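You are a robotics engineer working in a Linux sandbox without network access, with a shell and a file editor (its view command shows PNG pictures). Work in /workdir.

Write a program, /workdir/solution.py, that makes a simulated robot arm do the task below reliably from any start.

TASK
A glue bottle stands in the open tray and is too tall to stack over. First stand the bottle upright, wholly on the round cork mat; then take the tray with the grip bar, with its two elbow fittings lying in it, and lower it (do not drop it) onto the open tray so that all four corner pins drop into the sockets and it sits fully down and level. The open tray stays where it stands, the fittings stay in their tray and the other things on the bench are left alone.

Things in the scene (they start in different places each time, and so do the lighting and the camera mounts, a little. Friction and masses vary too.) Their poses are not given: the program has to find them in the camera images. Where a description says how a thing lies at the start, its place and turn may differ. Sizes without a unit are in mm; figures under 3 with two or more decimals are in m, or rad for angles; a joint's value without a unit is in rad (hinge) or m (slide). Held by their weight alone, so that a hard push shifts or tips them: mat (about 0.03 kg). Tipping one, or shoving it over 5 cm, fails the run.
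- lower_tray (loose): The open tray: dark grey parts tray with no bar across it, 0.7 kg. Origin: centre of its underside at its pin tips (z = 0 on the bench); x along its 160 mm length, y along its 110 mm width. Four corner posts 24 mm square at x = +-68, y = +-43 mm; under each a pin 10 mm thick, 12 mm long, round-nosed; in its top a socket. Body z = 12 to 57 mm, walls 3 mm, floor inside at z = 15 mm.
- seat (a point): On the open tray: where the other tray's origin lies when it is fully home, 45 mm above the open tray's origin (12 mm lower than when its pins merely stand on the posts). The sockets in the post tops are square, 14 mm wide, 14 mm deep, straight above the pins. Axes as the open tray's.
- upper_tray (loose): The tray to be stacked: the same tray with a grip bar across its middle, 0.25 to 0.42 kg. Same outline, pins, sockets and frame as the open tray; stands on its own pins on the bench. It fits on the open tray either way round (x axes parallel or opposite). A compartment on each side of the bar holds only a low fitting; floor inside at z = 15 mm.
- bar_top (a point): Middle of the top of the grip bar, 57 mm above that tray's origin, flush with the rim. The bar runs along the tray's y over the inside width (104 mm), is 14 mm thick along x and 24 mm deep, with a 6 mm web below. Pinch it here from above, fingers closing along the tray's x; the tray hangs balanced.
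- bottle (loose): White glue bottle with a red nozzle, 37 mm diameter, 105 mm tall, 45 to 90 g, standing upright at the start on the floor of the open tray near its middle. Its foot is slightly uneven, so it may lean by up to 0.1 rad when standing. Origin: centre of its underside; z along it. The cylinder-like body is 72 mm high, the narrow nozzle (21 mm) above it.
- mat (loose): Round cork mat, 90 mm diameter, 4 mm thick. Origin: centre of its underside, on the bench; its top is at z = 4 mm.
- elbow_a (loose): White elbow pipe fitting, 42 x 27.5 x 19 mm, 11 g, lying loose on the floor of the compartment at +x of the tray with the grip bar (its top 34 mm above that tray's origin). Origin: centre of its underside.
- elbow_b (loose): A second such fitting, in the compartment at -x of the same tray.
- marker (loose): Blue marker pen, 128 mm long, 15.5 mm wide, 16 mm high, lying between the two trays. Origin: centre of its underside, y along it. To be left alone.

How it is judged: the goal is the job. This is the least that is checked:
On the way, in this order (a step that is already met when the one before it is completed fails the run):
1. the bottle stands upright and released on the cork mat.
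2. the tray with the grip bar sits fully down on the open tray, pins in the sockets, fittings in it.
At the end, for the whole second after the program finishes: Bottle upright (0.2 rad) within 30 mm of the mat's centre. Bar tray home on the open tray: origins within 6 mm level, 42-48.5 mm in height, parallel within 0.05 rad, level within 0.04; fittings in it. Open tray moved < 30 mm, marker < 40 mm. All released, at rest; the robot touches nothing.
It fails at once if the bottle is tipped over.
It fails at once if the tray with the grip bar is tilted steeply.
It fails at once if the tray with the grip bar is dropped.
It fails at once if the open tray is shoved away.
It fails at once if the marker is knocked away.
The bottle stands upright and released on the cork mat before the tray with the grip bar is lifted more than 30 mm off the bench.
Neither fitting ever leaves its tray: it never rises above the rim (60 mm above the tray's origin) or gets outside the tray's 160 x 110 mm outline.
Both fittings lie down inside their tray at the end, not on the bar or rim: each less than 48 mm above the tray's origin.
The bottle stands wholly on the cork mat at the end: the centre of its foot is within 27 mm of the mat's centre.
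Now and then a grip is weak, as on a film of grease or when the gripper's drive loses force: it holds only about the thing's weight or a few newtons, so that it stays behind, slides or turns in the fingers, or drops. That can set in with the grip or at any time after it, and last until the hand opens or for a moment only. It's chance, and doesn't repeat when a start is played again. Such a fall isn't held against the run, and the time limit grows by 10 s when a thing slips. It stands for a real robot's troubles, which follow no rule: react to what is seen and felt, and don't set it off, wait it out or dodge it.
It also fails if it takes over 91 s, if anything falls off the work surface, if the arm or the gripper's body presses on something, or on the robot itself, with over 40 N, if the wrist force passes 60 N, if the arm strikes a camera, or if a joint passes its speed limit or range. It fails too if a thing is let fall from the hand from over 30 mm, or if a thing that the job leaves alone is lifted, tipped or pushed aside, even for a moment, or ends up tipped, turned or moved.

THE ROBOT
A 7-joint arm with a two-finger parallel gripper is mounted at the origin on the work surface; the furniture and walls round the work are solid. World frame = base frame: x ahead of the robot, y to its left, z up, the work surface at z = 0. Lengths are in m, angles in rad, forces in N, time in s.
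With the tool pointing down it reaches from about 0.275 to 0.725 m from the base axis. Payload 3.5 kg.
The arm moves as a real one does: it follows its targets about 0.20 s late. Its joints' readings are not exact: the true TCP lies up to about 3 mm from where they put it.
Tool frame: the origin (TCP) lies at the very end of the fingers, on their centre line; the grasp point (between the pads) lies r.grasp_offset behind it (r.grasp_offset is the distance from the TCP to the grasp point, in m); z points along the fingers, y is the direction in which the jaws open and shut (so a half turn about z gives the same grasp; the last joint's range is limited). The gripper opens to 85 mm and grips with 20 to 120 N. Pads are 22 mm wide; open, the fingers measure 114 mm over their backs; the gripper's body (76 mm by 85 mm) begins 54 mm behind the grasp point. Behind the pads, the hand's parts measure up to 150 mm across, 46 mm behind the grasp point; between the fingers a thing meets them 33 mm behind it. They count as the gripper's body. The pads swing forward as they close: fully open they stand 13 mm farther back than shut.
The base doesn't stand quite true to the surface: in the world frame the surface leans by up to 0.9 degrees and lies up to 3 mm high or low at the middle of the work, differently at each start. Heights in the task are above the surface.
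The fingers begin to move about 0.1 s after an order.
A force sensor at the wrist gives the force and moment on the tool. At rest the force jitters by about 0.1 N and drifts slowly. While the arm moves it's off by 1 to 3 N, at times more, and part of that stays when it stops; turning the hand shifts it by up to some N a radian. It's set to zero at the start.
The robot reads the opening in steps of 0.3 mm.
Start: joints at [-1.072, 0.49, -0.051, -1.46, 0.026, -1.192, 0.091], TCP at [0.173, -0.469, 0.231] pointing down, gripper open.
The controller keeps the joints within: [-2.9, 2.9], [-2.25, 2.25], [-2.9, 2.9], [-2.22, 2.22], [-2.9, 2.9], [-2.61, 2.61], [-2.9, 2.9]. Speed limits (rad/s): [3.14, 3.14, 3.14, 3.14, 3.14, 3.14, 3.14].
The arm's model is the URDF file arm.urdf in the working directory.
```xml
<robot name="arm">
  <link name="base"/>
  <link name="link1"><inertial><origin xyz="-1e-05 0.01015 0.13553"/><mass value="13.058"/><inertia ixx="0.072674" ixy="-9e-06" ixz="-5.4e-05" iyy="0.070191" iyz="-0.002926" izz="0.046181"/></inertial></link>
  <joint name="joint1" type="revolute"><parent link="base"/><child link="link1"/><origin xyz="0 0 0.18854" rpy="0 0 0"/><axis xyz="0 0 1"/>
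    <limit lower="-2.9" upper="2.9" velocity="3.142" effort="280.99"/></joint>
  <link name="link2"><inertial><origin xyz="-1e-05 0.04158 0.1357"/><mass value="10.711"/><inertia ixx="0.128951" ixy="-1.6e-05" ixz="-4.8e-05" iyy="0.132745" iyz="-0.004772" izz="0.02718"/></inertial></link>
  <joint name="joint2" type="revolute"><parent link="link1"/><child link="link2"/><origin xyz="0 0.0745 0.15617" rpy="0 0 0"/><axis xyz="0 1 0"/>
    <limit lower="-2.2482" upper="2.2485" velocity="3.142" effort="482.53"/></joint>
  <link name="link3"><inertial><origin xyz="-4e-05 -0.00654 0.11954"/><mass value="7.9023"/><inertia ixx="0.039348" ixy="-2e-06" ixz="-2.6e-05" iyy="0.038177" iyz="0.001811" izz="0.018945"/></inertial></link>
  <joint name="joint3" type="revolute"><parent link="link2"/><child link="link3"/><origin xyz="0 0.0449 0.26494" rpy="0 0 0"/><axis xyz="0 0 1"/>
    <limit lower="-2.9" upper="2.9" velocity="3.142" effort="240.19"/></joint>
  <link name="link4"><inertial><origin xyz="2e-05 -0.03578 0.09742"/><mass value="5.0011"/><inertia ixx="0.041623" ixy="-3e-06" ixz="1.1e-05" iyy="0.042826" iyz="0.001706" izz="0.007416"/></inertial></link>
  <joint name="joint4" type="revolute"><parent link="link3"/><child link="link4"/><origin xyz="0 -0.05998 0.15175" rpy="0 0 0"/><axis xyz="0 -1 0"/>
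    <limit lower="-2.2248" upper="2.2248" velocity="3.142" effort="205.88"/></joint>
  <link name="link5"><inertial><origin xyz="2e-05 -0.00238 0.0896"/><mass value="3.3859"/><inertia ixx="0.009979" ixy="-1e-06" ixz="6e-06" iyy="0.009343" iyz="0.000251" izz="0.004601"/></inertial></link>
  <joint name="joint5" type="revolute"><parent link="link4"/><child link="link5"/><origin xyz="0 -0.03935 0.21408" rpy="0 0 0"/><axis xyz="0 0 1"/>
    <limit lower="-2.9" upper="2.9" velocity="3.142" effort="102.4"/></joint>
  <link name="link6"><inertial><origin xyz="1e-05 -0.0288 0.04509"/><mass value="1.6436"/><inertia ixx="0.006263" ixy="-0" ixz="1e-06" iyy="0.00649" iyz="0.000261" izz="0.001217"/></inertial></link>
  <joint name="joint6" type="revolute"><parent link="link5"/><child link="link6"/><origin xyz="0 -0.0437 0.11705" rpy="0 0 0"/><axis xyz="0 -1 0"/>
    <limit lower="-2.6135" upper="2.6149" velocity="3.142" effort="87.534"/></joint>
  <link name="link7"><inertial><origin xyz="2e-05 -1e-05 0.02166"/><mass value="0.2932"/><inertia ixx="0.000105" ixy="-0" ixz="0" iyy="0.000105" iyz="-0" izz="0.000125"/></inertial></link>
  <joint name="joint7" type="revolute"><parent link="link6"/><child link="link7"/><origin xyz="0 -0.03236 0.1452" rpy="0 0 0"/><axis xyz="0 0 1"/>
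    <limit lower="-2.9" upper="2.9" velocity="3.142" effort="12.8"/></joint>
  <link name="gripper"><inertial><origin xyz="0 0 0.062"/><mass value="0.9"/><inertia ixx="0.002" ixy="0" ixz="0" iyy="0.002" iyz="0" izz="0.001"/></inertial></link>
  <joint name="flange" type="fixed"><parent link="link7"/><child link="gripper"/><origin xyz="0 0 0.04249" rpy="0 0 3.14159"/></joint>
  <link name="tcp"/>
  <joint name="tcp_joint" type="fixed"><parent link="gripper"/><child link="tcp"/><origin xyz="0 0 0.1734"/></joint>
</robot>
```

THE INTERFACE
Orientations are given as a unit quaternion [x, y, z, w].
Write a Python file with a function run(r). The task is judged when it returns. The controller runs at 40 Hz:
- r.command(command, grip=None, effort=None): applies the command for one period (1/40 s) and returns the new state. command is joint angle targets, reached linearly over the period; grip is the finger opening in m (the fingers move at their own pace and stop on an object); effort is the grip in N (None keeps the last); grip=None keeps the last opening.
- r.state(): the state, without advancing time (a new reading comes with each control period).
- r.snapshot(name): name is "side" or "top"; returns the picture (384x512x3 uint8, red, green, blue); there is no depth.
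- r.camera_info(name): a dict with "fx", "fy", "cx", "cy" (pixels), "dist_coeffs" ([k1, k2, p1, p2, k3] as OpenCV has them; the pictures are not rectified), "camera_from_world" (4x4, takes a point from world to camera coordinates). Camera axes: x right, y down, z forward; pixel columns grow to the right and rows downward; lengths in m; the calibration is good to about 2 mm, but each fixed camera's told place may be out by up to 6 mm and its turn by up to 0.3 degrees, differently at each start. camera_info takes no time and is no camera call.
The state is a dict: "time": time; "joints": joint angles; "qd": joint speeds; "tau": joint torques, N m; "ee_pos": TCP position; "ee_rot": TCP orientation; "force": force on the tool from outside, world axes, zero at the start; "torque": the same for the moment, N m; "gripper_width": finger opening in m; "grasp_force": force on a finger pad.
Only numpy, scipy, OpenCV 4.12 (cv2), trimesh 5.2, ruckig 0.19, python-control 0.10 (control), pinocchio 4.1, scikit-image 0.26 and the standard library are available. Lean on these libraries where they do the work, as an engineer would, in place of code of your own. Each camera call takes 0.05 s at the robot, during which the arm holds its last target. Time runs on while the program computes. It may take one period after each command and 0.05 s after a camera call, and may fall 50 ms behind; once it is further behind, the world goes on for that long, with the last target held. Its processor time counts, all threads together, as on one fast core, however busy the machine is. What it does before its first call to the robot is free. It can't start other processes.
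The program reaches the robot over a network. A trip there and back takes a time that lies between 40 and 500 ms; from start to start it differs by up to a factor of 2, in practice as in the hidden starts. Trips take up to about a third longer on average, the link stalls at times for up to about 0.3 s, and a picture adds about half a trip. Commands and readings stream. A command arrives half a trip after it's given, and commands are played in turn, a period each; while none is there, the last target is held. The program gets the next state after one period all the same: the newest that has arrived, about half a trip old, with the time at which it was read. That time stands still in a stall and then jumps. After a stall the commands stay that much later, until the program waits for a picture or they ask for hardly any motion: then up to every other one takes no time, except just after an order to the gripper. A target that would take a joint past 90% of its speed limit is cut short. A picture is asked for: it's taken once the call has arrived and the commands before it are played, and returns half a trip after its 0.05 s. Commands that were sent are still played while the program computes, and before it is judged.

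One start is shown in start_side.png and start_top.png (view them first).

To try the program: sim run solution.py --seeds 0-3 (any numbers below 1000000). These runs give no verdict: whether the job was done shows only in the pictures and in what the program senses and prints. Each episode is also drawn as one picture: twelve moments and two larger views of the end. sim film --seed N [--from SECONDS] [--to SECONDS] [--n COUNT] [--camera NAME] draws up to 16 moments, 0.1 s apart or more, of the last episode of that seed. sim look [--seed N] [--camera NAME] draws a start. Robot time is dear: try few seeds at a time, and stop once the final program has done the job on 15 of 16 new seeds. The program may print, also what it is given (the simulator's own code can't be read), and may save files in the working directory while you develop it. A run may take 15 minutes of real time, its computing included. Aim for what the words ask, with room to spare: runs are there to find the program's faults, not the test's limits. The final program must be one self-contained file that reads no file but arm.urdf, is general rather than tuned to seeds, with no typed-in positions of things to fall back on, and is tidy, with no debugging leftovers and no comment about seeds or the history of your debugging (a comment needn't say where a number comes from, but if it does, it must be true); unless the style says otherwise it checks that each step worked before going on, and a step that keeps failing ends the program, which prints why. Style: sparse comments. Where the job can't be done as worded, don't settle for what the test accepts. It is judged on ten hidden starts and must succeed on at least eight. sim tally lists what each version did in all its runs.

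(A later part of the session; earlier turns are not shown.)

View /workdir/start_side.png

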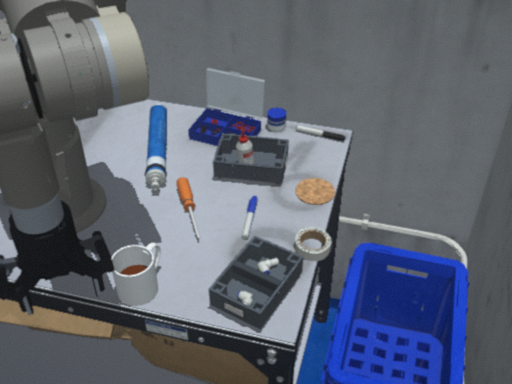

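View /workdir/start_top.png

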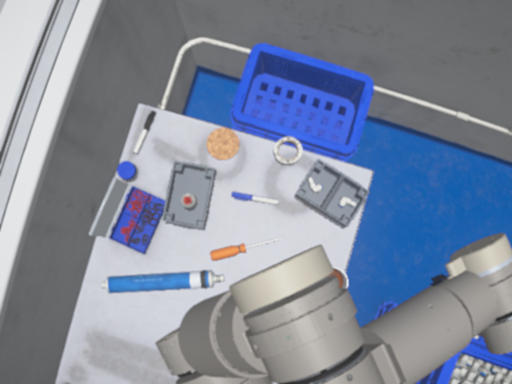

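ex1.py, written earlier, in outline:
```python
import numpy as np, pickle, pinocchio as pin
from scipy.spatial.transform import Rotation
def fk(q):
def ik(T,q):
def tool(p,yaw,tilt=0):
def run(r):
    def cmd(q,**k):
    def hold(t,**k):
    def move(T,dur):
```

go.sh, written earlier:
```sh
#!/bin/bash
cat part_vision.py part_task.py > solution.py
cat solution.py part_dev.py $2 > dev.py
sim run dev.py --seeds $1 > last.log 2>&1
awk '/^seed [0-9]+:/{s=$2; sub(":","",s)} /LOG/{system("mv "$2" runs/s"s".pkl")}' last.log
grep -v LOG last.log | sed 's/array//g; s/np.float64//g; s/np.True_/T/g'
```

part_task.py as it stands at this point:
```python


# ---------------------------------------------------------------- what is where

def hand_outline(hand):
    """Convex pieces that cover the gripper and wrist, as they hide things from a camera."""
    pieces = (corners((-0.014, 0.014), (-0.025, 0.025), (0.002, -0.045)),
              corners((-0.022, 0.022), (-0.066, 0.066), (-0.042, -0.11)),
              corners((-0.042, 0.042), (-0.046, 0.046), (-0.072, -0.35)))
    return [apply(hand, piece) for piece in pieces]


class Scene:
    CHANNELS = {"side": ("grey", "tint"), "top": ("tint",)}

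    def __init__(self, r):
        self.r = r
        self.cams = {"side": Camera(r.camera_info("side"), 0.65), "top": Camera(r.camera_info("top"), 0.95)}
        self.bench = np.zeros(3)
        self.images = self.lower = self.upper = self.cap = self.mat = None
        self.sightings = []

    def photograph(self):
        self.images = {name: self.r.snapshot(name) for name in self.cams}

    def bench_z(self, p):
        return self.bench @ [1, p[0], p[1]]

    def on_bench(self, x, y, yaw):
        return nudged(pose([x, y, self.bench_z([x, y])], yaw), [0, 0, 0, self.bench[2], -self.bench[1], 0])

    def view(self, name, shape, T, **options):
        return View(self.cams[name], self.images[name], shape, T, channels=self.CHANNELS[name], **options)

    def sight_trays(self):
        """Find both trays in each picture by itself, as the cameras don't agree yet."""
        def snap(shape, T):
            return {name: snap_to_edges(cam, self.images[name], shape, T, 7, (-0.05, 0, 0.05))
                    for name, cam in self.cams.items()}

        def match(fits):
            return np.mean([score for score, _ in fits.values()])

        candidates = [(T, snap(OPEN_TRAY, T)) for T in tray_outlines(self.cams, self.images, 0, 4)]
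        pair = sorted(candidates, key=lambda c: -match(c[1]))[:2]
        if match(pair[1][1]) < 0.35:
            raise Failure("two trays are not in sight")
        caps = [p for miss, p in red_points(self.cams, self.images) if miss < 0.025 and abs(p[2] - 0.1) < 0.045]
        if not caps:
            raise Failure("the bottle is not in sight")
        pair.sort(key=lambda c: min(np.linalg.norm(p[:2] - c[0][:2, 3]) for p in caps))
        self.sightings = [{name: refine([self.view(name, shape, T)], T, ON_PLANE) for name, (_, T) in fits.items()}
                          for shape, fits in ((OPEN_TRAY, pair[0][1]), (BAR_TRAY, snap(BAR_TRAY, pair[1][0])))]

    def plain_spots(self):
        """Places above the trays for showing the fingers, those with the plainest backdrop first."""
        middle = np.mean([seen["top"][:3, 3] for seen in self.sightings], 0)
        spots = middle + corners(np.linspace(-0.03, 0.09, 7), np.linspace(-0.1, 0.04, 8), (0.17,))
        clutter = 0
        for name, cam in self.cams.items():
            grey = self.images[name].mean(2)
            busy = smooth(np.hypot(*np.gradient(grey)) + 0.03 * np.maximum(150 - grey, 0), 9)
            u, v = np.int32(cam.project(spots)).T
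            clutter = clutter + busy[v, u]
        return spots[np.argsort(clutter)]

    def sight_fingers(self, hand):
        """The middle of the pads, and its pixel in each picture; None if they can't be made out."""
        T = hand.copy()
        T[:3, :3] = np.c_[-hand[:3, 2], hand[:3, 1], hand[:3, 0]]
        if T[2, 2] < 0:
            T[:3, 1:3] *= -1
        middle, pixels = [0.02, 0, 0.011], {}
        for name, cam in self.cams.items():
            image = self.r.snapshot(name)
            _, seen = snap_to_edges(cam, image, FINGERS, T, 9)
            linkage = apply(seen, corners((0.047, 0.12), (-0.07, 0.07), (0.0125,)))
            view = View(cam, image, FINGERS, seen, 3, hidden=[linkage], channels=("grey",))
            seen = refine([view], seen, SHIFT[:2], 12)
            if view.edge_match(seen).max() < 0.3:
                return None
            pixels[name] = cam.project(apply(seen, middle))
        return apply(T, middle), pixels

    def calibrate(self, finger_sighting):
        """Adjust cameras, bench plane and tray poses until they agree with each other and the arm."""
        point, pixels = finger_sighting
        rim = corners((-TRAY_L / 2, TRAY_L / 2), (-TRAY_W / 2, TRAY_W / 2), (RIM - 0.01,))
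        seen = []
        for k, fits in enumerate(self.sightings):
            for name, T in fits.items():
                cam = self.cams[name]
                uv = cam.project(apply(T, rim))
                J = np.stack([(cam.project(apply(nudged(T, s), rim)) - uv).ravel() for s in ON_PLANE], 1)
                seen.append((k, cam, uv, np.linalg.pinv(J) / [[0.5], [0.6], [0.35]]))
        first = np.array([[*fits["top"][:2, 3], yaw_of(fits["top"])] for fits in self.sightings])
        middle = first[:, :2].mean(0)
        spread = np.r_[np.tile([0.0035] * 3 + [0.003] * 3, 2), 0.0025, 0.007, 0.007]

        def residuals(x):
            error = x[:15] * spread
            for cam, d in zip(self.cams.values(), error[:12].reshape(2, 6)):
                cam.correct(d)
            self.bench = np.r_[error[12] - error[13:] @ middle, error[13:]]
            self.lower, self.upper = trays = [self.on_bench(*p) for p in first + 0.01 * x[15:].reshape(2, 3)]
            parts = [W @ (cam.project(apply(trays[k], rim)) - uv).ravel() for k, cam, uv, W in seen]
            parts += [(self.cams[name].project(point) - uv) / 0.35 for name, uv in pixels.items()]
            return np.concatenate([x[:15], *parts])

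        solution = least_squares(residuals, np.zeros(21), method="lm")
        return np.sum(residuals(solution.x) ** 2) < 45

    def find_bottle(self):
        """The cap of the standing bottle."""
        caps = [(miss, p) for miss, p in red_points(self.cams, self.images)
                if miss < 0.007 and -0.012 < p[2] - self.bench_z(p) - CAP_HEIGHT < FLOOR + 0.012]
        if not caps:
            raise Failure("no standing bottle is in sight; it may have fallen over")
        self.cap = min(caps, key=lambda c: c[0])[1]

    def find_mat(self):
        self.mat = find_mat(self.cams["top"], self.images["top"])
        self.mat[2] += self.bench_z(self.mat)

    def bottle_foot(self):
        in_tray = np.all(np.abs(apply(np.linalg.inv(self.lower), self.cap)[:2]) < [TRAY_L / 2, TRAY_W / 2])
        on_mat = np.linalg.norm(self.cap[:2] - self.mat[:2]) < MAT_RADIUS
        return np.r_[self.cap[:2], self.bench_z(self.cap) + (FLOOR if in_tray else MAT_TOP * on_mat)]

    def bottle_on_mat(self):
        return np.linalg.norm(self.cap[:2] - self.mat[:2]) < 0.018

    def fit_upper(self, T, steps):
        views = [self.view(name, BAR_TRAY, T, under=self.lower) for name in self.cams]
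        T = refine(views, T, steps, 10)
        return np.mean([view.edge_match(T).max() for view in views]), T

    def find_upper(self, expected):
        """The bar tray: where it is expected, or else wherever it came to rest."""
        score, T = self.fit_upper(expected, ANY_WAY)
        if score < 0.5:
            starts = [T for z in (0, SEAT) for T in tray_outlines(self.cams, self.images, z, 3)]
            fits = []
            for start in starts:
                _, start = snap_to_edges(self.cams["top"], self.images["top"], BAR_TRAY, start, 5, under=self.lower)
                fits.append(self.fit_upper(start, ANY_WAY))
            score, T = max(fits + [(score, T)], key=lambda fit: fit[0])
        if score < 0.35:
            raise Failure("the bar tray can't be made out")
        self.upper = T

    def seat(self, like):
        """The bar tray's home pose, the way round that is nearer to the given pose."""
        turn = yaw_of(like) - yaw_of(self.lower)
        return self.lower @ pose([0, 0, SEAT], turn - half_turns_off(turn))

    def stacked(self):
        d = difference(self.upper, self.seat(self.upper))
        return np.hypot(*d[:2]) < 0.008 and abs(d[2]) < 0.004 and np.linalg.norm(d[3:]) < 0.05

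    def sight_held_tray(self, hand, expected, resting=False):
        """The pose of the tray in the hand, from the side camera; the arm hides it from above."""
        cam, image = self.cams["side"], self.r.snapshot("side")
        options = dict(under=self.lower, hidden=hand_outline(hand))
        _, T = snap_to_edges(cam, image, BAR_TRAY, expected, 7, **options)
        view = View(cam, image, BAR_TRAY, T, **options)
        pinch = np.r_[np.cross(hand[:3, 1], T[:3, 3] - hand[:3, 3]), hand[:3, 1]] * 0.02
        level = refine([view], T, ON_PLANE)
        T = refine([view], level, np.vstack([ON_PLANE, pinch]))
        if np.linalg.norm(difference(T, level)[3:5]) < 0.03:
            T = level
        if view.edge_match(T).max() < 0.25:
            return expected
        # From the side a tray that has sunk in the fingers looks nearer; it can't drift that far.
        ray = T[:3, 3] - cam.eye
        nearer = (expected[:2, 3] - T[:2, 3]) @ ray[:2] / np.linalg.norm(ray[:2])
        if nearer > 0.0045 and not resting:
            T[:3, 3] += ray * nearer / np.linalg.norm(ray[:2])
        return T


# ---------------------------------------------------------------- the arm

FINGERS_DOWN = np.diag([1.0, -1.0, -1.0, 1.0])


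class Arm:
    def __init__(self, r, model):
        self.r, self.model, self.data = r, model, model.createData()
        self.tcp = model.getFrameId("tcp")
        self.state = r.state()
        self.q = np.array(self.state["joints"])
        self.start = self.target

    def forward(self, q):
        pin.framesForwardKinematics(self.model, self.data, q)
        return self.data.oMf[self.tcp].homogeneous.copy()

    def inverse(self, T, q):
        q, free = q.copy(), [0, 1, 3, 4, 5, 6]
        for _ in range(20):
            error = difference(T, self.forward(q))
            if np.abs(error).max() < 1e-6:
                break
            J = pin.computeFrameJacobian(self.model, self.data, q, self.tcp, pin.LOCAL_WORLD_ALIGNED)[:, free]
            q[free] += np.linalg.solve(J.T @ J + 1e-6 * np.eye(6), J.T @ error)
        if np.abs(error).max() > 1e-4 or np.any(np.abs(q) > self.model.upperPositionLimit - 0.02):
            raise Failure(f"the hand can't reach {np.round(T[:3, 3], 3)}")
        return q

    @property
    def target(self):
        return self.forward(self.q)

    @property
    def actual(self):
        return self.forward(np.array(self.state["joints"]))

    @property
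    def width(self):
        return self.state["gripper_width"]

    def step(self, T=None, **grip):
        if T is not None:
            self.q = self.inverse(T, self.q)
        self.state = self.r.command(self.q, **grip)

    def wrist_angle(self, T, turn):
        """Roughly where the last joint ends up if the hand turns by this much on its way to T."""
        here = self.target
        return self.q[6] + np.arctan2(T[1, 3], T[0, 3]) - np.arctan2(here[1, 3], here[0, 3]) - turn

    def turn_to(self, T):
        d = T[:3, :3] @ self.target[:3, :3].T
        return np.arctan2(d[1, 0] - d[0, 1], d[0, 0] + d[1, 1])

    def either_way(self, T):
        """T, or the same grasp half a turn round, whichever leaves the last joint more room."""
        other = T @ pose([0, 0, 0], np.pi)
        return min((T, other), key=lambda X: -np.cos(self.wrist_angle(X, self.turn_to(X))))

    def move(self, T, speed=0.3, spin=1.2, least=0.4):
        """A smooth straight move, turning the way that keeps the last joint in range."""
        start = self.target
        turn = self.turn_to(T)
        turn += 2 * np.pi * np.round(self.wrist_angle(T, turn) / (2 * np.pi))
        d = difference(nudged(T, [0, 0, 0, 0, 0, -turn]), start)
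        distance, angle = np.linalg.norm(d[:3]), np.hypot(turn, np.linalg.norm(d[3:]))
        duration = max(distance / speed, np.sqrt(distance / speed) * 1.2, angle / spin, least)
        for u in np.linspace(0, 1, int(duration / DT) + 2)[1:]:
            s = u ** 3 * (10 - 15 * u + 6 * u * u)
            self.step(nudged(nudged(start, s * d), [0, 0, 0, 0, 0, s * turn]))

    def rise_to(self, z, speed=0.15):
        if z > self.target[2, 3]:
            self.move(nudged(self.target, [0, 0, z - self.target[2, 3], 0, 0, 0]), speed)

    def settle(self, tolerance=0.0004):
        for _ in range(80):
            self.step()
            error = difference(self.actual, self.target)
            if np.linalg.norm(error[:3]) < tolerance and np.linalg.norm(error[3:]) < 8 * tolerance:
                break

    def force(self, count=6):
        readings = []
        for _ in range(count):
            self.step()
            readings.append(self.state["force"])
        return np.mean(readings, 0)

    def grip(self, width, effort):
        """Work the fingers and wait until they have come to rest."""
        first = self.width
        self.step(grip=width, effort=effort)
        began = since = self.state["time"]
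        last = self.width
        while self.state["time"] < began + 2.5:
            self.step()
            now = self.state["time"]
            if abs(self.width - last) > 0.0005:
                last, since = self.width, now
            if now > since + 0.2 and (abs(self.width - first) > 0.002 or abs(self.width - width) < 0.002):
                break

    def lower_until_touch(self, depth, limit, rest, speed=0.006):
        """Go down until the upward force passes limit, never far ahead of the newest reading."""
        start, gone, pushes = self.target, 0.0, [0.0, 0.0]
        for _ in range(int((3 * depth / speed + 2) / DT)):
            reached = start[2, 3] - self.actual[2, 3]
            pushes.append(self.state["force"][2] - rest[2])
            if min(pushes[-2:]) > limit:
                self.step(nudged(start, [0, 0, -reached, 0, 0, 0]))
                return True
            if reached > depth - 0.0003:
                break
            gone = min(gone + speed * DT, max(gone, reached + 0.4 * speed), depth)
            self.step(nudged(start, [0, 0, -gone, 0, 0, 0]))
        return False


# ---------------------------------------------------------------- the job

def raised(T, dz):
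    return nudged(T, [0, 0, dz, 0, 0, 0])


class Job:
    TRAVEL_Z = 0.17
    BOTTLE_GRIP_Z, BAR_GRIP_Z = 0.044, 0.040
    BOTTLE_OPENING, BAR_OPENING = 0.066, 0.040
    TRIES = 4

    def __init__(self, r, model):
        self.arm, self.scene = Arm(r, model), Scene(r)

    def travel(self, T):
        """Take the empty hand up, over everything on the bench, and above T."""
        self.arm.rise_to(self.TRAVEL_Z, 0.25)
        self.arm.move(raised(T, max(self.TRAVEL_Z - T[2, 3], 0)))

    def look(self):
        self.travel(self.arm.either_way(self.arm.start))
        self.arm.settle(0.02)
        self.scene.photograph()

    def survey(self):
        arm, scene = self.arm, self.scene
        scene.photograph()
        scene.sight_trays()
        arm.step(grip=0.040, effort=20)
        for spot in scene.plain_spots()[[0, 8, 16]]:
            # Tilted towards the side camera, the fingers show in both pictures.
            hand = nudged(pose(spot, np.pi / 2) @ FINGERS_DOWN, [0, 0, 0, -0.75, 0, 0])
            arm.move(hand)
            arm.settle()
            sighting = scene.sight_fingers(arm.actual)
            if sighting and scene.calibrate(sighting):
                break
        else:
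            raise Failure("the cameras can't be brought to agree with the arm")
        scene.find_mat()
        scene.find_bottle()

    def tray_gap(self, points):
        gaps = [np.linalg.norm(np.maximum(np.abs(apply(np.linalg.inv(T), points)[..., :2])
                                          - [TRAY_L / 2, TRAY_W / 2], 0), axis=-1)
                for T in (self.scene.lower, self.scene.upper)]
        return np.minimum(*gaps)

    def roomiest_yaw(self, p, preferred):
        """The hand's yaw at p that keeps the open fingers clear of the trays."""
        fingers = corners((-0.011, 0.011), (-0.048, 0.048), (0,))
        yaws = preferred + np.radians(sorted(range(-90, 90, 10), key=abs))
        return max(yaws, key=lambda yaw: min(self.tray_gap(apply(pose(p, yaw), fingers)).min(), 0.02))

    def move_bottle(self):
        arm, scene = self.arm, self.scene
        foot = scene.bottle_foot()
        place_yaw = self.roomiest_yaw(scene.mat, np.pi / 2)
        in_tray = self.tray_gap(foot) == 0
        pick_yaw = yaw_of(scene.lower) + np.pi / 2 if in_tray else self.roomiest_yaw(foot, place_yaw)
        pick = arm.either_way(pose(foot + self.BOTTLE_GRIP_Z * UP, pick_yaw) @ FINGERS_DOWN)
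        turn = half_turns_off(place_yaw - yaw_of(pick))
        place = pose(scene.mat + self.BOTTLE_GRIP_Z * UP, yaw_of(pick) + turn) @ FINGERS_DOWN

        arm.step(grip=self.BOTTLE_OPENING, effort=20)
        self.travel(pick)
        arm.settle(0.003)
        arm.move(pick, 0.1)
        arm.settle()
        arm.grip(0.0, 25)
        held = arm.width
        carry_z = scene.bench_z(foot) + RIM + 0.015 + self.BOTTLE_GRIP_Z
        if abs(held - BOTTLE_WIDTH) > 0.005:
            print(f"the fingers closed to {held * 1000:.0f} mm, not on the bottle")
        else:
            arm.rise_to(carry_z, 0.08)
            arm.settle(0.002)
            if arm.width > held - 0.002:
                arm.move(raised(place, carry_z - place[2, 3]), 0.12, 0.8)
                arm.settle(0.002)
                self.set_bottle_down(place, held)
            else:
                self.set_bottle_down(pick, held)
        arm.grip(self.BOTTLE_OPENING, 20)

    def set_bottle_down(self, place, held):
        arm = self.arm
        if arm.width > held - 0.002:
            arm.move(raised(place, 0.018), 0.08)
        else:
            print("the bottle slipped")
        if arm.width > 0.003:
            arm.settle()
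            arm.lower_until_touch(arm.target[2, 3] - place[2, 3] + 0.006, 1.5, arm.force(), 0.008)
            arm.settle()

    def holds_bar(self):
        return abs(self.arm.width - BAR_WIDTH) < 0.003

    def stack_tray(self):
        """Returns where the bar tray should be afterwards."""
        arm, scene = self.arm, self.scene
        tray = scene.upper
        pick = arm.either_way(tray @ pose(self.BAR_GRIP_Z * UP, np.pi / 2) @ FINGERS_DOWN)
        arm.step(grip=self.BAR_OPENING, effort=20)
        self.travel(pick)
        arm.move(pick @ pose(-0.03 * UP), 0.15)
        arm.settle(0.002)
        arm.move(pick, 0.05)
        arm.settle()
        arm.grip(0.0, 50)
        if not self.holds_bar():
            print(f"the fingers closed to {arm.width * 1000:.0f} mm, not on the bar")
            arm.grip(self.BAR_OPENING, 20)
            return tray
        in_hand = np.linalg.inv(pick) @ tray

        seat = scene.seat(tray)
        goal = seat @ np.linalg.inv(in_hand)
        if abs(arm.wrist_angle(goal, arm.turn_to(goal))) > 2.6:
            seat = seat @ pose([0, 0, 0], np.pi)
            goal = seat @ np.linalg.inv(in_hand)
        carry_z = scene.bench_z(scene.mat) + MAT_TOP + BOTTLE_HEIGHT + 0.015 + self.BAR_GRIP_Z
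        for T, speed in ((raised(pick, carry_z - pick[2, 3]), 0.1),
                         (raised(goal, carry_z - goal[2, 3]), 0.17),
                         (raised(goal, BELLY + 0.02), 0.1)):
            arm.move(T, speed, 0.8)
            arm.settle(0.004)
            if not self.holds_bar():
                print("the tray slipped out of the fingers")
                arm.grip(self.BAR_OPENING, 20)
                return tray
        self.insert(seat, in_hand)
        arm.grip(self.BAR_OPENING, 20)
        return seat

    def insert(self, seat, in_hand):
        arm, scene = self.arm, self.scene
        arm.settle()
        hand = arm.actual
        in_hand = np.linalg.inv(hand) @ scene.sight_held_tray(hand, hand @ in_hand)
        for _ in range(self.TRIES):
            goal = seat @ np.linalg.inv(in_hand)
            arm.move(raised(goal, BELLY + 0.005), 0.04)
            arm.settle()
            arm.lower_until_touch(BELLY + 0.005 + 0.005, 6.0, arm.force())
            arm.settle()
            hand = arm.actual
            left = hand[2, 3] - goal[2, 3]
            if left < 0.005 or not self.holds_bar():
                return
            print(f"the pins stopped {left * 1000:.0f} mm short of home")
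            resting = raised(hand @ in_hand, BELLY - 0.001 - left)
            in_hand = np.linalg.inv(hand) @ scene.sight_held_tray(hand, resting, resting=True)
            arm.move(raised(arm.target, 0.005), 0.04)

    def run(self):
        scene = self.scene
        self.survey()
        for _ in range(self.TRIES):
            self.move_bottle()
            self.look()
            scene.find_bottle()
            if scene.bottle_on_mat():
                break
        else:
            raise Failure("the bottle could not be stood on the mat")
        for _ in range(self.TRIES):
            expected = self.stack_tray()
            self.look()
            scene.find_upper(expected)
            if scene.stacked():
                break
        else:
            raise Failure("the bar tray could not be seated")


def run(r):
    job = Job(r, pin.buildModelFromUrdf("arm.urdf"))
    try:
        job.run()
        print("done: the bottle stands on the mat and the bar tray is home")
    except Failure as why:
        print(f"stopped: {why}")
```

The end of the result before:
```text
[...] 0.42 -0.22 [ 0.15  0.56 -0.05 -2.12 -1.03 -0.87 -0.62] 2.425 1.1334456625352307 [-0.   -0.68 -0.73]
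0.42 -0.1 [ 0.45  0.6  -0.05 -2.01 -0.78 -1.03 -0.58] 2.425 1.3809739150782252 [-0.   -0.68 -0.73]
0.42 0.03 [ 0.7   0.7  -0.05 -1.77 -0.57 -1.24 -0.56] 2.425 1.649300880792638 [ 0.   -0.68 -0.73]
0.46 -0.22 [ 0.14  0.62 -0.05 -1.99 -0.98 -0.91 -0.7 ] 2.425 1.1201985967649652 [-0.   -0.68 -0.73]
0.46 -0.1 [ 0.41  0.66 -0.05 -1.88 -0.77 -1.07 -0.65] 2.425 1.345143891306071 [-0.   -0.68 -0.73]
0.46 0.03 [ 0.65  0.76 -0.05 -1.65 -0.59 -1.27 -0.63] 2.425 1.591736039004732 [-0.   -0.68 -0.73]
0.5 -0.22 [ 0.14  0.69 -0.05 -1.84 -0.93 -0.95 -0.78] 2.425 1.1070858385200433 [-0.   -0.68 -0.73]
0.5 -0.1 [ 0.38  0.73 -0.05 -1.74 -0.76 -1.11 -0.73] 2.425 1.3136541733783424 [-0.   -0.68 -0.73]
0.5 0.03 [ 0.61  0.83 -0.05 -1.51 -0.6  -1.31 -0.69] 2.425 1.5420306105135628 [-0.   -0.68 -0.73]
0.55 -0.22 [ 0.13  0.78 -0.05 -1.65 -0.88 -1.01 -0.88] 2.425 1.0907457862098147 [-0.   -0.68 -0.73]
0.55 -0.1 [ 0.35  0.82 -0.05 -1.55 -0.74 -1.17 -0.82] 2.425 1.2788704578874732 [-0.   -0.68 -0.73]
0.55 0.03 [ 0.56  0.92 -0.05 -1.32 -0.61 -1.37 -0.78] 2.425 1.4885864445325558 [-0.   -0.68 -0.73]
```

```bash
cd /workdir; sed -i 's/np.linspace(-0.03, 0.09, 7), np.linspace(-0.1, 0.04, 8)/np.linspace(0, 0.1, 6), np.linspace(-0.08, 0.06, 8)/' part_task.py; time ./go.sh 1
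```

```text
seed 1: ran (56.52 s, 1.63 s of it while the program computed)
  peaks (forces smoothed over 0.04 s; joint_speed as a share of its limit): {'wrist_N': 24.65, 'joint_speed': 0.45}
  printed:
    [4.1-4.1] calibrate (T, [([-1.32,  1.12,  0.09,  0.04,  0.07,  0.16]), ([ 0.81, -4.37,  0.49, -0.23, -0.08, -0.12])], ([-0.09,  0.09]), ([ 383.66, -201.13,   -2.11]), ([477.84,  73.42,  -1.82]))
    [4.1-4.1] find_bottle (([ 391.53, -207.17,   95.6 ]), ([572.  ,  74.  ,   2.04]))
    [8.7-9.4] grip (35.6, 24.664358165755402, ([0.54, 1.66, 3.3 ]))
    [15.4-18.4] lower_until_touch (True, (43.4), ([-0.53,  0.37,  5.39]))
    [20.4-21.1] grip (66.1, 0.0, ([ 0.26,  0.56, -0.05]))
    [21.1-24.3] look 
    [24.3-24.3] find_bottle (([571.33,  70.29,  80.99]), ([572.  ,  74.  ,   2.04]))
    [29.7-30.3] grip (12.4, 48.883477449417114, ([0.93, 0.49, 3.08]))
    the tray slipped out of the fingers
    [31.9-32.6] grip (40.1, 0.0, ([0.13, 0.76, 0.2 ]))
    [32.6-35.2] look 
    [35.2-35.2] fit_upper (0.75, ([ 93.18, 270.86, -44.78,  -0.16,   0.19,  24.97]))
    [41.1-41.8] grip (12.4, 48.930981159210205, ([0.61, 0.64, 4.33]))
    [46.7-46.7] sight_held_tray [-0.19 -3.81 -0.    0.   -0.    0.42]
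    [48.3-51.3] lower_until_touch (True, (84.6), ([-1.84,  3.08, 13.84]))
    [51.4-52.0] grip (40.1, 0.0, ([0.19, 0.62, 0.22]))
    [52.0-54.4] look 
    [54.4-54.4] fit_upper (0.76, ([-1.04,  3.41, -1.1 ,  0.2 ,  0.91,  0.2 ]))
    done: the bottle stands on the mat and the bar tray is home
seed 1 drawn, picture: /workdir/pics/film_34_1.png
1 run

real	1m6.554s
user	0m0.032s
sys	0m0.017s
```

View /workdir/pics/film_34_1.png

```bash
cd /workdir; cat > lg.py <<'E'
import pickle,sys,numpy as np
from ex1 import fk
np.set_printoptions(precision=2,suppress=True,linewidth=200)
d=pickle.load(open(f'runs/s{sys.argv[1]}.pkl','rb')); st=int(sys.argv[2])
for a,b in zip(sys.argv[3::2],sys.argv[4::2]):
  L=[x for x in d['log'] if float(a)<=x[1]['time']<=float(b)]
  for q,s,k in L[::st]:
    print(f"{s['time']:.2f} cz {fk(q)[2,3]*1000:.1f}",s['ee_pos']*1000,s['force'],s['torque'],round(s['gripper_width']*1000,1),round(s['grasp_force'],1),k or '')
  print()
E
python3 lg.py 1 3 17.6 20.6 29.9 32 48.3 51.8
```

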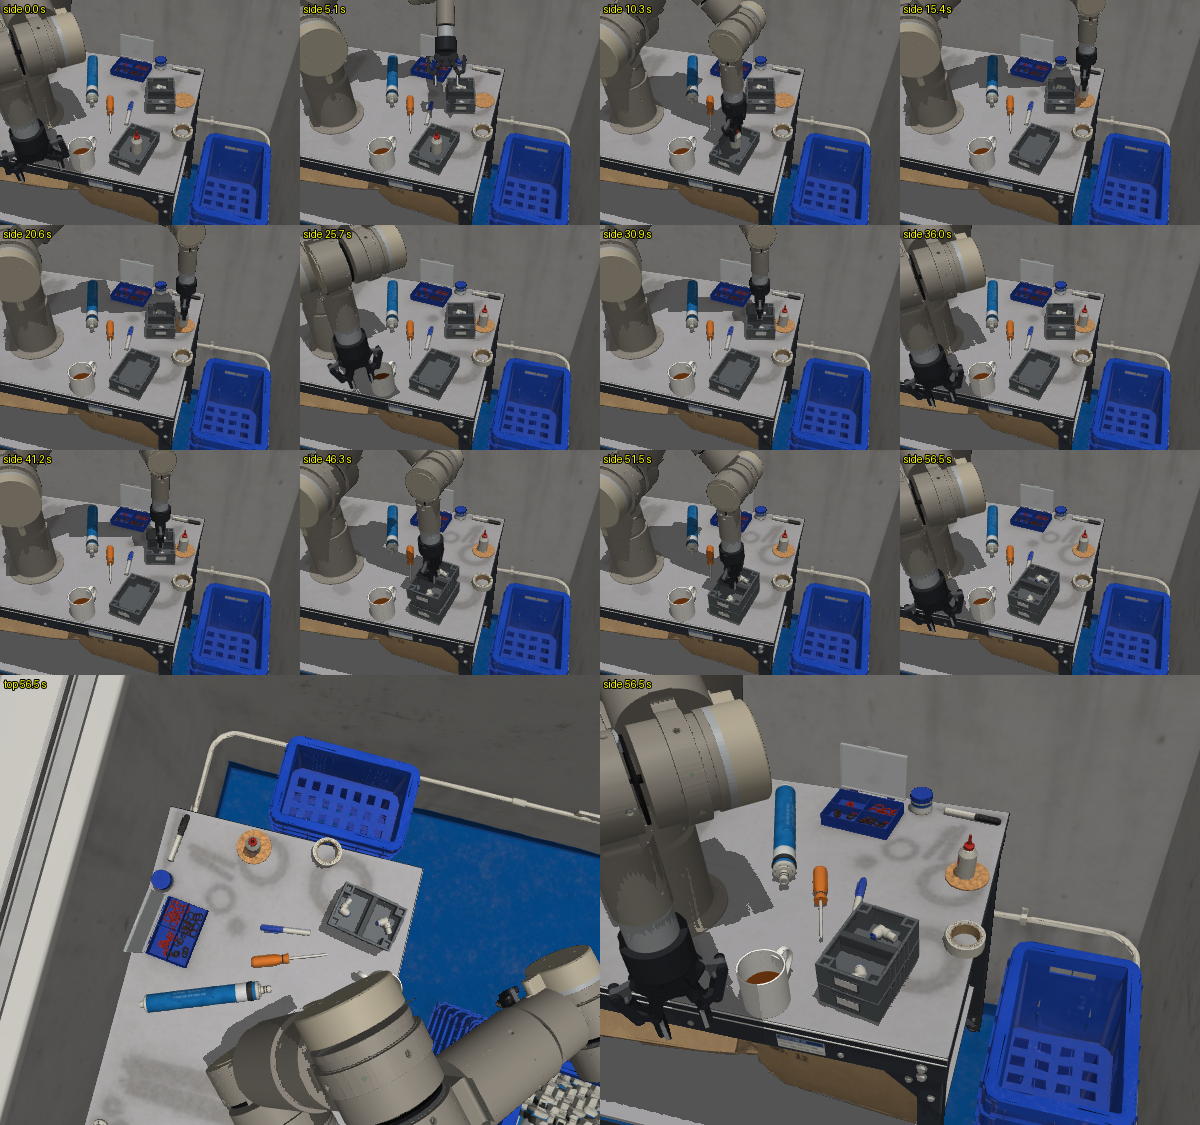

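```text
17.60 cz 47.0 [571.99  73.95  49.51] [ 0.19  0.75 -0.16] [-0.01  0.    0.01] 35.6 24.7 
17.67 cz 46.4 [571.99  73.95  48.97] [ 0.12  0.71 -0.3 ] [0.02 0.01 0.02] 35.6 24.7 
17.74 cz 45.8 [572.    73.91  48.39] [ 0.19  1.24 -0.39] [0.02 0.01 0.01] 35.6 24.7 
17.82 cz 45.2 [572.01  73.91  47.77] [ 0.29  1.01 -0.38] [0.03 0.02 0.02] 35.6 24.7 
17.88 cz 44.6 [572.01  73.89  47.36] [0.52 0.98 0.05] [0.01 0.01 0.02] 35.6 24.7 
17.98 cz 44.0 [572.04  73.86  46.71] [ 0.17  0.86 -0.17] [0.01 0.01 0.01] 35.6 24.7 
18.04 cz 43.4 [572.05  73.85  46.2 ] [ 0.16  1.04 -0.31] [ 0.02 -0.    0.02] 35.6 24.7 
18.13 cz 42.8 [571.99  73.95  45.44] [ 0.17  0.9  -0.2 ] [0.   0.03 0.01] 35.6 24.7 
18.20 cz 42.2 [571.99  73.96  44.91] [ 0.43  0.67 -0.03] [0.   0.   0.02] 35.6 24.7 
18.27 cz 41.6 [572.    73.91  44.32] [ 0.5   0.63 -0.11] [0.01 0.01 0.01] 35.6 24.7 
18.34 cz 41.0 [572.01  73.91  43.79] [ 0.47  0.67 -0.1 ] [0.01 0.   0.01] 35.6 24.7 
18.43 cz 40.4 [572.32  73.88  43.41] [0.14 0.79 3.7 ] [0.02 0.04 0.01] 35.6 25.0 
18.49 cz 43.4 [572.65  73.85  43.29] [-0.59  1.07  8.4 ] [0.05 0.16 0.01] 35.6 25.3 
18.57 cz 43.4 [573.03  73.82  43.19] [-1.23  1.11 13.26] [0.05 0.33 0.01] 35.6 25.7 
18.64 cz 43.4 [573.29  73.78  43.12] [-1.29  1.09 16.59] [0.06 0.43 0.02] 35.6 26.0 
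18.72 cz 43.4 [573.27  73.8   43.13] [-1.43  1.09 16.04] [0.04 0.42 0.02] 35.6 25.9 
18.80 cz 43.4 [573.27  73.79  43.13] [-1.4   1.09 15.9 ] [0.06 0.42 0.01] 35.6 25.9 
18.88 cz 43.4 [573.07  73.81  43.13] [-1.23  1.27 15.83] [0.11 0.34 0.01] 35.6 25.9 
18.94 cz 43.4 [572.99  73.82  43.13] [-0.96  1.32 15.7 ] [0.15 0.31 0.  ] 35.6 25.9 
19.02 cz 43.4 [572.95  73.82  43.13] [-0.97  1.39 15.74] [0.15 0.3  0.01] 35.6 26.0 
19.08 cz 43.4 [572.93  73.82  43.13] [-0.84  1.45 15.64] [0.16 0.28 0.  ] 35.6 26.0 
19.18 cz 43.4 [572.91  73.82  43.13] [-0.92  1.34 15.57] [0.17 0.27 0.03] 35.6 26.0 
19.23 cz 43.4 [572.9   73.82  43.13] [-0.74  1.39 15.43] [0.18 0.26 0.01] 35.6 26.0 
19.32 cz 43.4 [572.9   73.82  43.13] [-0.81  1.42 15.49] [0.17 0.27 0.  ] 35.6 26.0 
19.39 cz 43.4 [572.9   73.81  43.13] [-0.74  1.47 15.46] [0.19 0.25 0.02] 35.6 26.0 
19.48 cz 43.4 [572.9   73.82  43.13] [-0.71  1.59 15.49] [0.17 0.26 0.02] 35.6 26.0 
19.52 cz 43.4 [572.89  73.82  43.12] [-0.77  1.37 15.57] [0.18 0.26 0.01] 35.6 26.0 
19.62 cz 43.4 [572.9   73.82  43.13] [-0.81  1.34 15.51] [0.17 0.26 0.  ] 35.6 26.0 
19.70 cz 43.4 [572.9   73.82  43.13] [-0.71  1.39 15.57] [0.17 0.27 0.01] 35.6 26.0 
19.77 cz 43.4 [572.89  73.82  43.13] [-0.85  1.43 15.4 ] [0.19 0.28 0.  ] 35.6 26.0 
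19.85 cz 43.4 [572.9   73.82  43.13] [-0.79  1.45 15.59] [0.17 0.26 0.01] 35.6 26.0 
19.93 cz 43.4 [572.9   73.82  43.13] [-0.77  1.47 15.33] [0.19 0.26 0.01] 35.6 26.0 
20.00 cz 43.4 [572.9   73.82  43.13] [-0.78  1.58 15.5 ] [0.18 0.27 0.02] 35.6 26.0 
20.07 cz 43.4 [572.9   73.82  43.13] [-0.81  1.36 15.51] [0.19 0.27 0.  ] 35.6 26.0 
20.12 cz 43.4 [572.9   73.82  43.13] [-0.87  1.46 15.57] [ 0.19  0.27 -0.01] 35.6 26.0 
20.23 cz 43.4 [572.89  73.82  43.13] [-0.71  1.54 15.66] [0.18 0.26 0.01] 35.6 26.0 
20.30 cz 43.4 [572.9   73.82  43.13] [-0.84  1.47 15.41] [ 0.18  0.27 -0.01] 35.6 26.0 
20.37 cz 43.4 [572.9   73.82  43.13] [-0.74  1.34 15.53] [0.18 0.27 0.  ] 35.6 26.0 
20.45 cz 43.4 [572.9   73.82  43.13] [-0.72  1.5  15.48] [ 0.18  0.29 -0.  ] 35.6 26.0 
20.52 cz 43.4 [572.9   73.82  43.13] [-0.71  1.48 15.53] [0.18 0.27 0.02] 35.6 26.0 
20.60 cz 43.4 [572.89  73.82  43.13] [-0.89  1.59 15.5 ] [ 0.18  0.27 -0.  ] 35.6 26.0 

29.92 cz 38.2 [477.98  73.43  38.28] [0.33 0.59 0.4 ] [ 0.   -0.    0.02] 40.1 0.0 
30.00 cz 38.2 [477.96  73.4   38.25] [ 0.44  0.85 -0.02] [0.02 0.02 0.04] 30.5 0.0 
30.07 cz 38.2 [477.96  73.31  38.26] [-0.17  4.41  3.58] [ 1.18  0.14 -0.  ] 20.4 3.3 
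30.15 cz 38.2 [478.17  73.35  38.5 ] [0.8  0.35 3.03] [-0.11 -0.2   0.03] 12.4 48.7 
30.23 cz 38.2 [478.19  73.23  38.45] [ 1.16 -0.26  3.76] [-0.23 -0.16  0.01] 12.4 48.8 
30.27 cz 38.2 [478.2   73.22  38.48] [0.67 0.8  3.81] [ 0.   -0.07  0.03] 12.4 48.8 
30.38 cz 38.2 [478.18  73.22  38.45] [1.02 0.57 3.07] [-0.1  -0.13  0.01] 12.4 48.9 
30.43 cz 38.6 [478.14  73.21  38.37] [1.28 0.48 1.89] [-0.08 -0.18  0.01] 13.4 22.6 
30.52 cz 40.4 [478.12  73.22  38.38] [1.18 0.5  1.38] [-0.08 -0.17  0.03] 13.4 20.8 
30.60 cz 44.0 [478.12  73.22  38.39] [1.27 0.67 1.32] [-0.1  -0.18  0.  ] 13.4 20.7 
30.68 cz 49.8 [478.12  73.22  38.38] [1.25 0.65 1.33] [-0.08 -0.16  0.03] 13.4 20.7 
30.75 cz 57.8 [478.06  73.21  38.4 ] [1.78 0.66 0.55] [-0.06 -0.32  0.02] 13.4 20.6 
30.82 cz 67.7 [476.19  73.07  39.17] [ 0.42  0.67 -2.04] [ 0.09 -0.08 -0.  ] 13.4 20.0 
30.89 cz 79.1 [475.23  73.02  42.27] [ 0.28  1.41 -0.75] [ 0.16 -0.04  0.01] 13.4 17.9 
30.98 cz 91.5 [474.93  72.97  48.42] [ 0.47  1.15 -2.  ] [0.19 0.03 0.01] 13.4 13.1 
31.02 cz 104.4 [475.63  72.96  53.57] [ 0.06  1.1  -2.32] [ 0.18  0.   -0.01] 13.0 12.4 
31.11 cz 117.1 [476.86  72.9   64.  ] [ 0.78  0.63 -0.86] [-0.   -0.02  0.02] 1.0 0.0 
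31.18 cz 128.9 [477.38  73.14  74.69] [ 0.51  1.43 -0.11] [0.03 0.01 0.02] 0.0 0.0 
31.27 cz 139.3 [477.48  73.02  88.93] [1.1  0.76 1.04] [-0.01  0.02  0.01] 0.0 0.0 
31.36 cz 148.0 [477.6   73.1  102.59] [0.19 1.   1.35] [0.03 0.   0.02] 0.0 0.0 
31.42 cz 154.5 [477.72  73.03 112.17] [0.06 0.3  1.43] [0.   0.   0.01] 0.0 0.0 
31.50 cz 158.9 [477.86  73.05 125.2 ] [-0.16  1.21  1.12] [0.02 0.01 0.04] 0.0 0.0 
31.57 cz 161.2 [477.94  73.   135.73] [0.65 0.82 0.08] [0.   0.02 0.02] 0.0 0.0 
31.62 cz 162.0 [477.96  72.97 140.92] [ 0.48  0.97 -0.25] [-0.    0.01  0.01] 0.0 0.0 
31.72 cz 162.0 [478.11  72.92 150.88] [-0.3   0.53  0.9 ] [ 0.02 -0.01  0.02] 0.0 0.0 
31.80 cz 162.0 [478.08  72.95 156.12] [0.05 0.72 0.66] [0.01 0.02 0.03] 0.0 0.0 
31.88 cz 162.0 [477.9   72.92 158.83] [0.03 0.9  0.71] [0.   0.01 0.02] 0.0 0.0 {'grip': 0.04, 'effort': 20}
31.95 cz 162.0 [477.7   72.82 160.2 ] [0.07 1.08 0.13] [0.01 0.   0.03] 0.0 0.0 

48.31 cz 99.9 [ 384.07 -197.58  100.15] [ 0.22  0.45 -3.15] [0.   0.02 0.03] 12.4 48.8 
48.38 cz 99.7 [ 384.04 -197.59  100.09] [ 0.33  0.43 -3.17] [-0.    0.01 -0.01] 12.4 48.8 
48.45 cz 99.3 [ 384.04 -197.56  100.03] [ 0.37  0.37 -3.09] [0.01 0.03 0.01] 12.4 48.8 
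48.51 cz 98.8 [ 384.02 -197.56  100.  ] [ 0.44  0.5  -3.13] [0.01 0.02 0.02] 12.4 48.8 
48.59 cz 98.4 [ 384.03 -197.55   99.95] [ 0.56  0.5  -2.95] [0.01 0.03 0.01] 12.4 48.8 
48.67 cz 97.9 [ 384.05 -197.57   99.75] [ 0.35  0.32 -3.26] [0.01 0.02 0.01] 12.4 48.8 
48.75 cz 97.5 [ 384.02 -197.57   99.41] [ 0.56  0.52 -3.09] [-0.02  0.02  0.01] 12.4 48.8 
48.82 cz 97.0 [ 383.99 -197.55   99.03] [ 0.32  0.52 -3.15] [-0.    0.02  0.02] 12.4 48.8 
48.89 cz 96.6 [ 383.98 -197.44   98.57] [ 0.37  0.41 -3.11] [0.   0.01 0.01] 12.4 48.8 
48.97 cz 96.1 [ 383.97 -197.48   98.14] [ 0.23  0.29 -3.14] [0.01 0.03 0.02] 12.4 48.8 
49.04 cz 95.7 [ 383.98 -197.49   97.71] [ 0.51  0.02 -2.94] [-0.01  0.01  0.  ] 12.4 48.8 
49.12 cz 95.2 [ 383.97 -197.53   97.23] [ 0.49  0.13 -3.04] [-0.    0.02 -0.  ] 12.4 48.8 
49.18 cz 94.8 [ 383.97 -197.54   96.9 ] [ 0.33  0.19 -3.11] [0.01 0.02 0.01] 12.4 48.8 
49.26 cz 94.3 [ 384.   -197.49   96.47] [ 0.6   0.4  -3.16] [-0.01  0.02  0.01] 12.4 48.8 
49.35 cz 93.9 [ 384.   -197.44   95.92] [ 0.28  0.38 -3.29] [0.   0.02 0.01] 12.4 48.8 
49.42 cz 93.4 [ 383.99 -197.48   95.48] [ 0.46  0.08 -3.31] [-0.    0.02 -0.  ] 12.4 48.8 
49.49 cz 93.0 [ 384.   -197.49   95.1 ] [ 0.33  0.4  -3.43] [0.01 0.02 0.02] 12.4 48.8 
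49.58 cz 92.5 [ 383.99 -197.53   94.63] [ 0.37  0.43 -3.22] [0.01 0.03 0.01] 12.4 48.8 
49.65 cz 92.1 [ 384.01 -197.52   94.19] [ 0.02  0.11 -3.39] [0.01 0.02 0.03] 12.4 48.8 
49.71 cz 91.6 [ 384.01 -197.42   93.82] [ 0.43  0.03 -3.27] [ 0.02  0.02 -0.01] 12.4 48.8 
49.80 cz 91.2 [ 384.01 -197.45   93.28] [ 0.39  0.17 -3.26] [0.01 0.01 0.  ] 12.4 48.8 
49.88 cz 90.7 [ 384.01 -197.47   92.83] [ 0.22  0.05 -3.14] [0.   0.03 0.02] 12.4 48.8 
49.94 cz 90.3 [ 384.01 -197.49   92.44] [ 0.17  0.21 -3.  ] [0.02 0.01 0.01] 12.4 48.8 
50.02 cz 89.8 [ 384.   -197.52   91.99] [ 0.21  0.32 -3.08] [ 0.    0.02 -0.  ] 12.4 48.8 
50.10 cz 89.4 [ 384.02 -197.42   91.47] [ 0.36  0.35 -3.17] [0.02 0.02 0.01] 12.4 48.8 
50.14 cz 88.9 [ 384.02 -197.4    91.22] [ 0.21  0.3  -2.93] [0.02 0.02 0.01] 12.4 48.8 
50.24 cz 88.5 [ 384.02 -197.45   90.63] [ 0.39  0.22 -3.28] [0.01 0.02 0.  ] 12.4 48.8 
50.29 cz 88.1 [ 384.02 -197.45   90.33] [-0.06  0.44 -3.06] [ 0.01 -0.    0.02] 12.4 48.8 
50.40 cz 87.6 [ 384.01 -197.5    89.69] [ 0.14  0.29 -2.66] [0.01 0.01 0.01] 12.4 48.8 
50.46 cz 87.2 [ 384.02 -197.46   89.34] [-0.12  0.32 -2.87] [-0.    0.01  0.01] 12.4 48.8 
50.54 cz 86.7 [ 384.03 -197.39   88.83] [ 0.17  0.39 -2.91] [-0.  0.  0.] 12.4 48.8 
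50.62 cz 86.3 [ 384.02 -197.43   88.35] [ 0.41  0.3  -2.72] [-0.    0.01  0.01] 12.4 48.8 
50.69 cz 85.8 [ 384.03 -197.44   87.97] [ 0.28  0.3  -2.96] [0.01 0.03 0.02] 12.4 48.8 
50.78 cz 85.4 [ 384.02 -197.48   87.43] [ 0.31  0.13 -2.78] [0.01 0.02 0.01] 12.4 48.8 
50.84 cz 84.9 [ 384.04 -197.47   87.08] [ 0.26  0.1  -2.95] [-0.01  0.02  0.02] 12.4 48.8 
50.92 cz 84.5 [ 384.03 -197.37   86.55] [ 0.51  0.45 -2.92] [-0.    0.03  0.02] 12.4 48.8 
51.00 cz 84.0 [ 384.03 -197.41   86.11] [ 0.3   0.43 -2.89] [0.01 0.02 0.01] 12.4 48.8 
51.08 cz 83.6 [ 384.04 -197.42   85.67] [ 0.31  0.52 -3.04] [0.01 0.01 0.01] 12.4 48.8 
51.13 cz 83.1 [ 384.05 -197.44   85.34] [ 0.34  1.07 -2.37] [0.07 0.01 0.01] 12.4 48.9 
51.22 cz 82.7 [ 384.12 -197.38   84.9 ] [ 0.37  1.62 -1.01] [ 0.1  0.1 -0. ] 12.4 49.1 
51.31 cz 82.4 [ 384.22 -197.44   84.7 ] [-1.09  3.04  8.1 ] [ 0.41  0.37 -0.01] 12.4 50.1 
51.38 cz 84.7 [ 384.29 -197.5    84.56] [-1.84  4.52 14.72] [0.76 0.58 0.  ] 12.4 50.9 {'grip': 0.04, 'effort': 20}
51.44 cz 84.7 [ 384.34 -197.54   84.47] [-2.89  5.54 19.83] [0.95 0.74 0.01] 12.4 51.5 
51.52 cz 84.7 [ 384.39 -197.58   84.37] [-3.58  6.42 25.01] [1.2  0.9  0.01] 12.4 52.2 
51.60 cz 84.7 [ 384.44 -197.57   84.25] [-2.78  3.45  6.42] [0.55 0.34 0.01] 14.0 3.5 
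51.67 cz 84.7 [ 383.95 -197.5    83.46] [-0.14  0.37 -0.21] [ 0.02  0.05 -0.01] 24.5 0.0 
51.76 cz 84.7 [ 384.64 -197.59   83.93] [0.96 0.88 1.  ] [ 0.01 -0.04  0.01] 36.9 0.0
```

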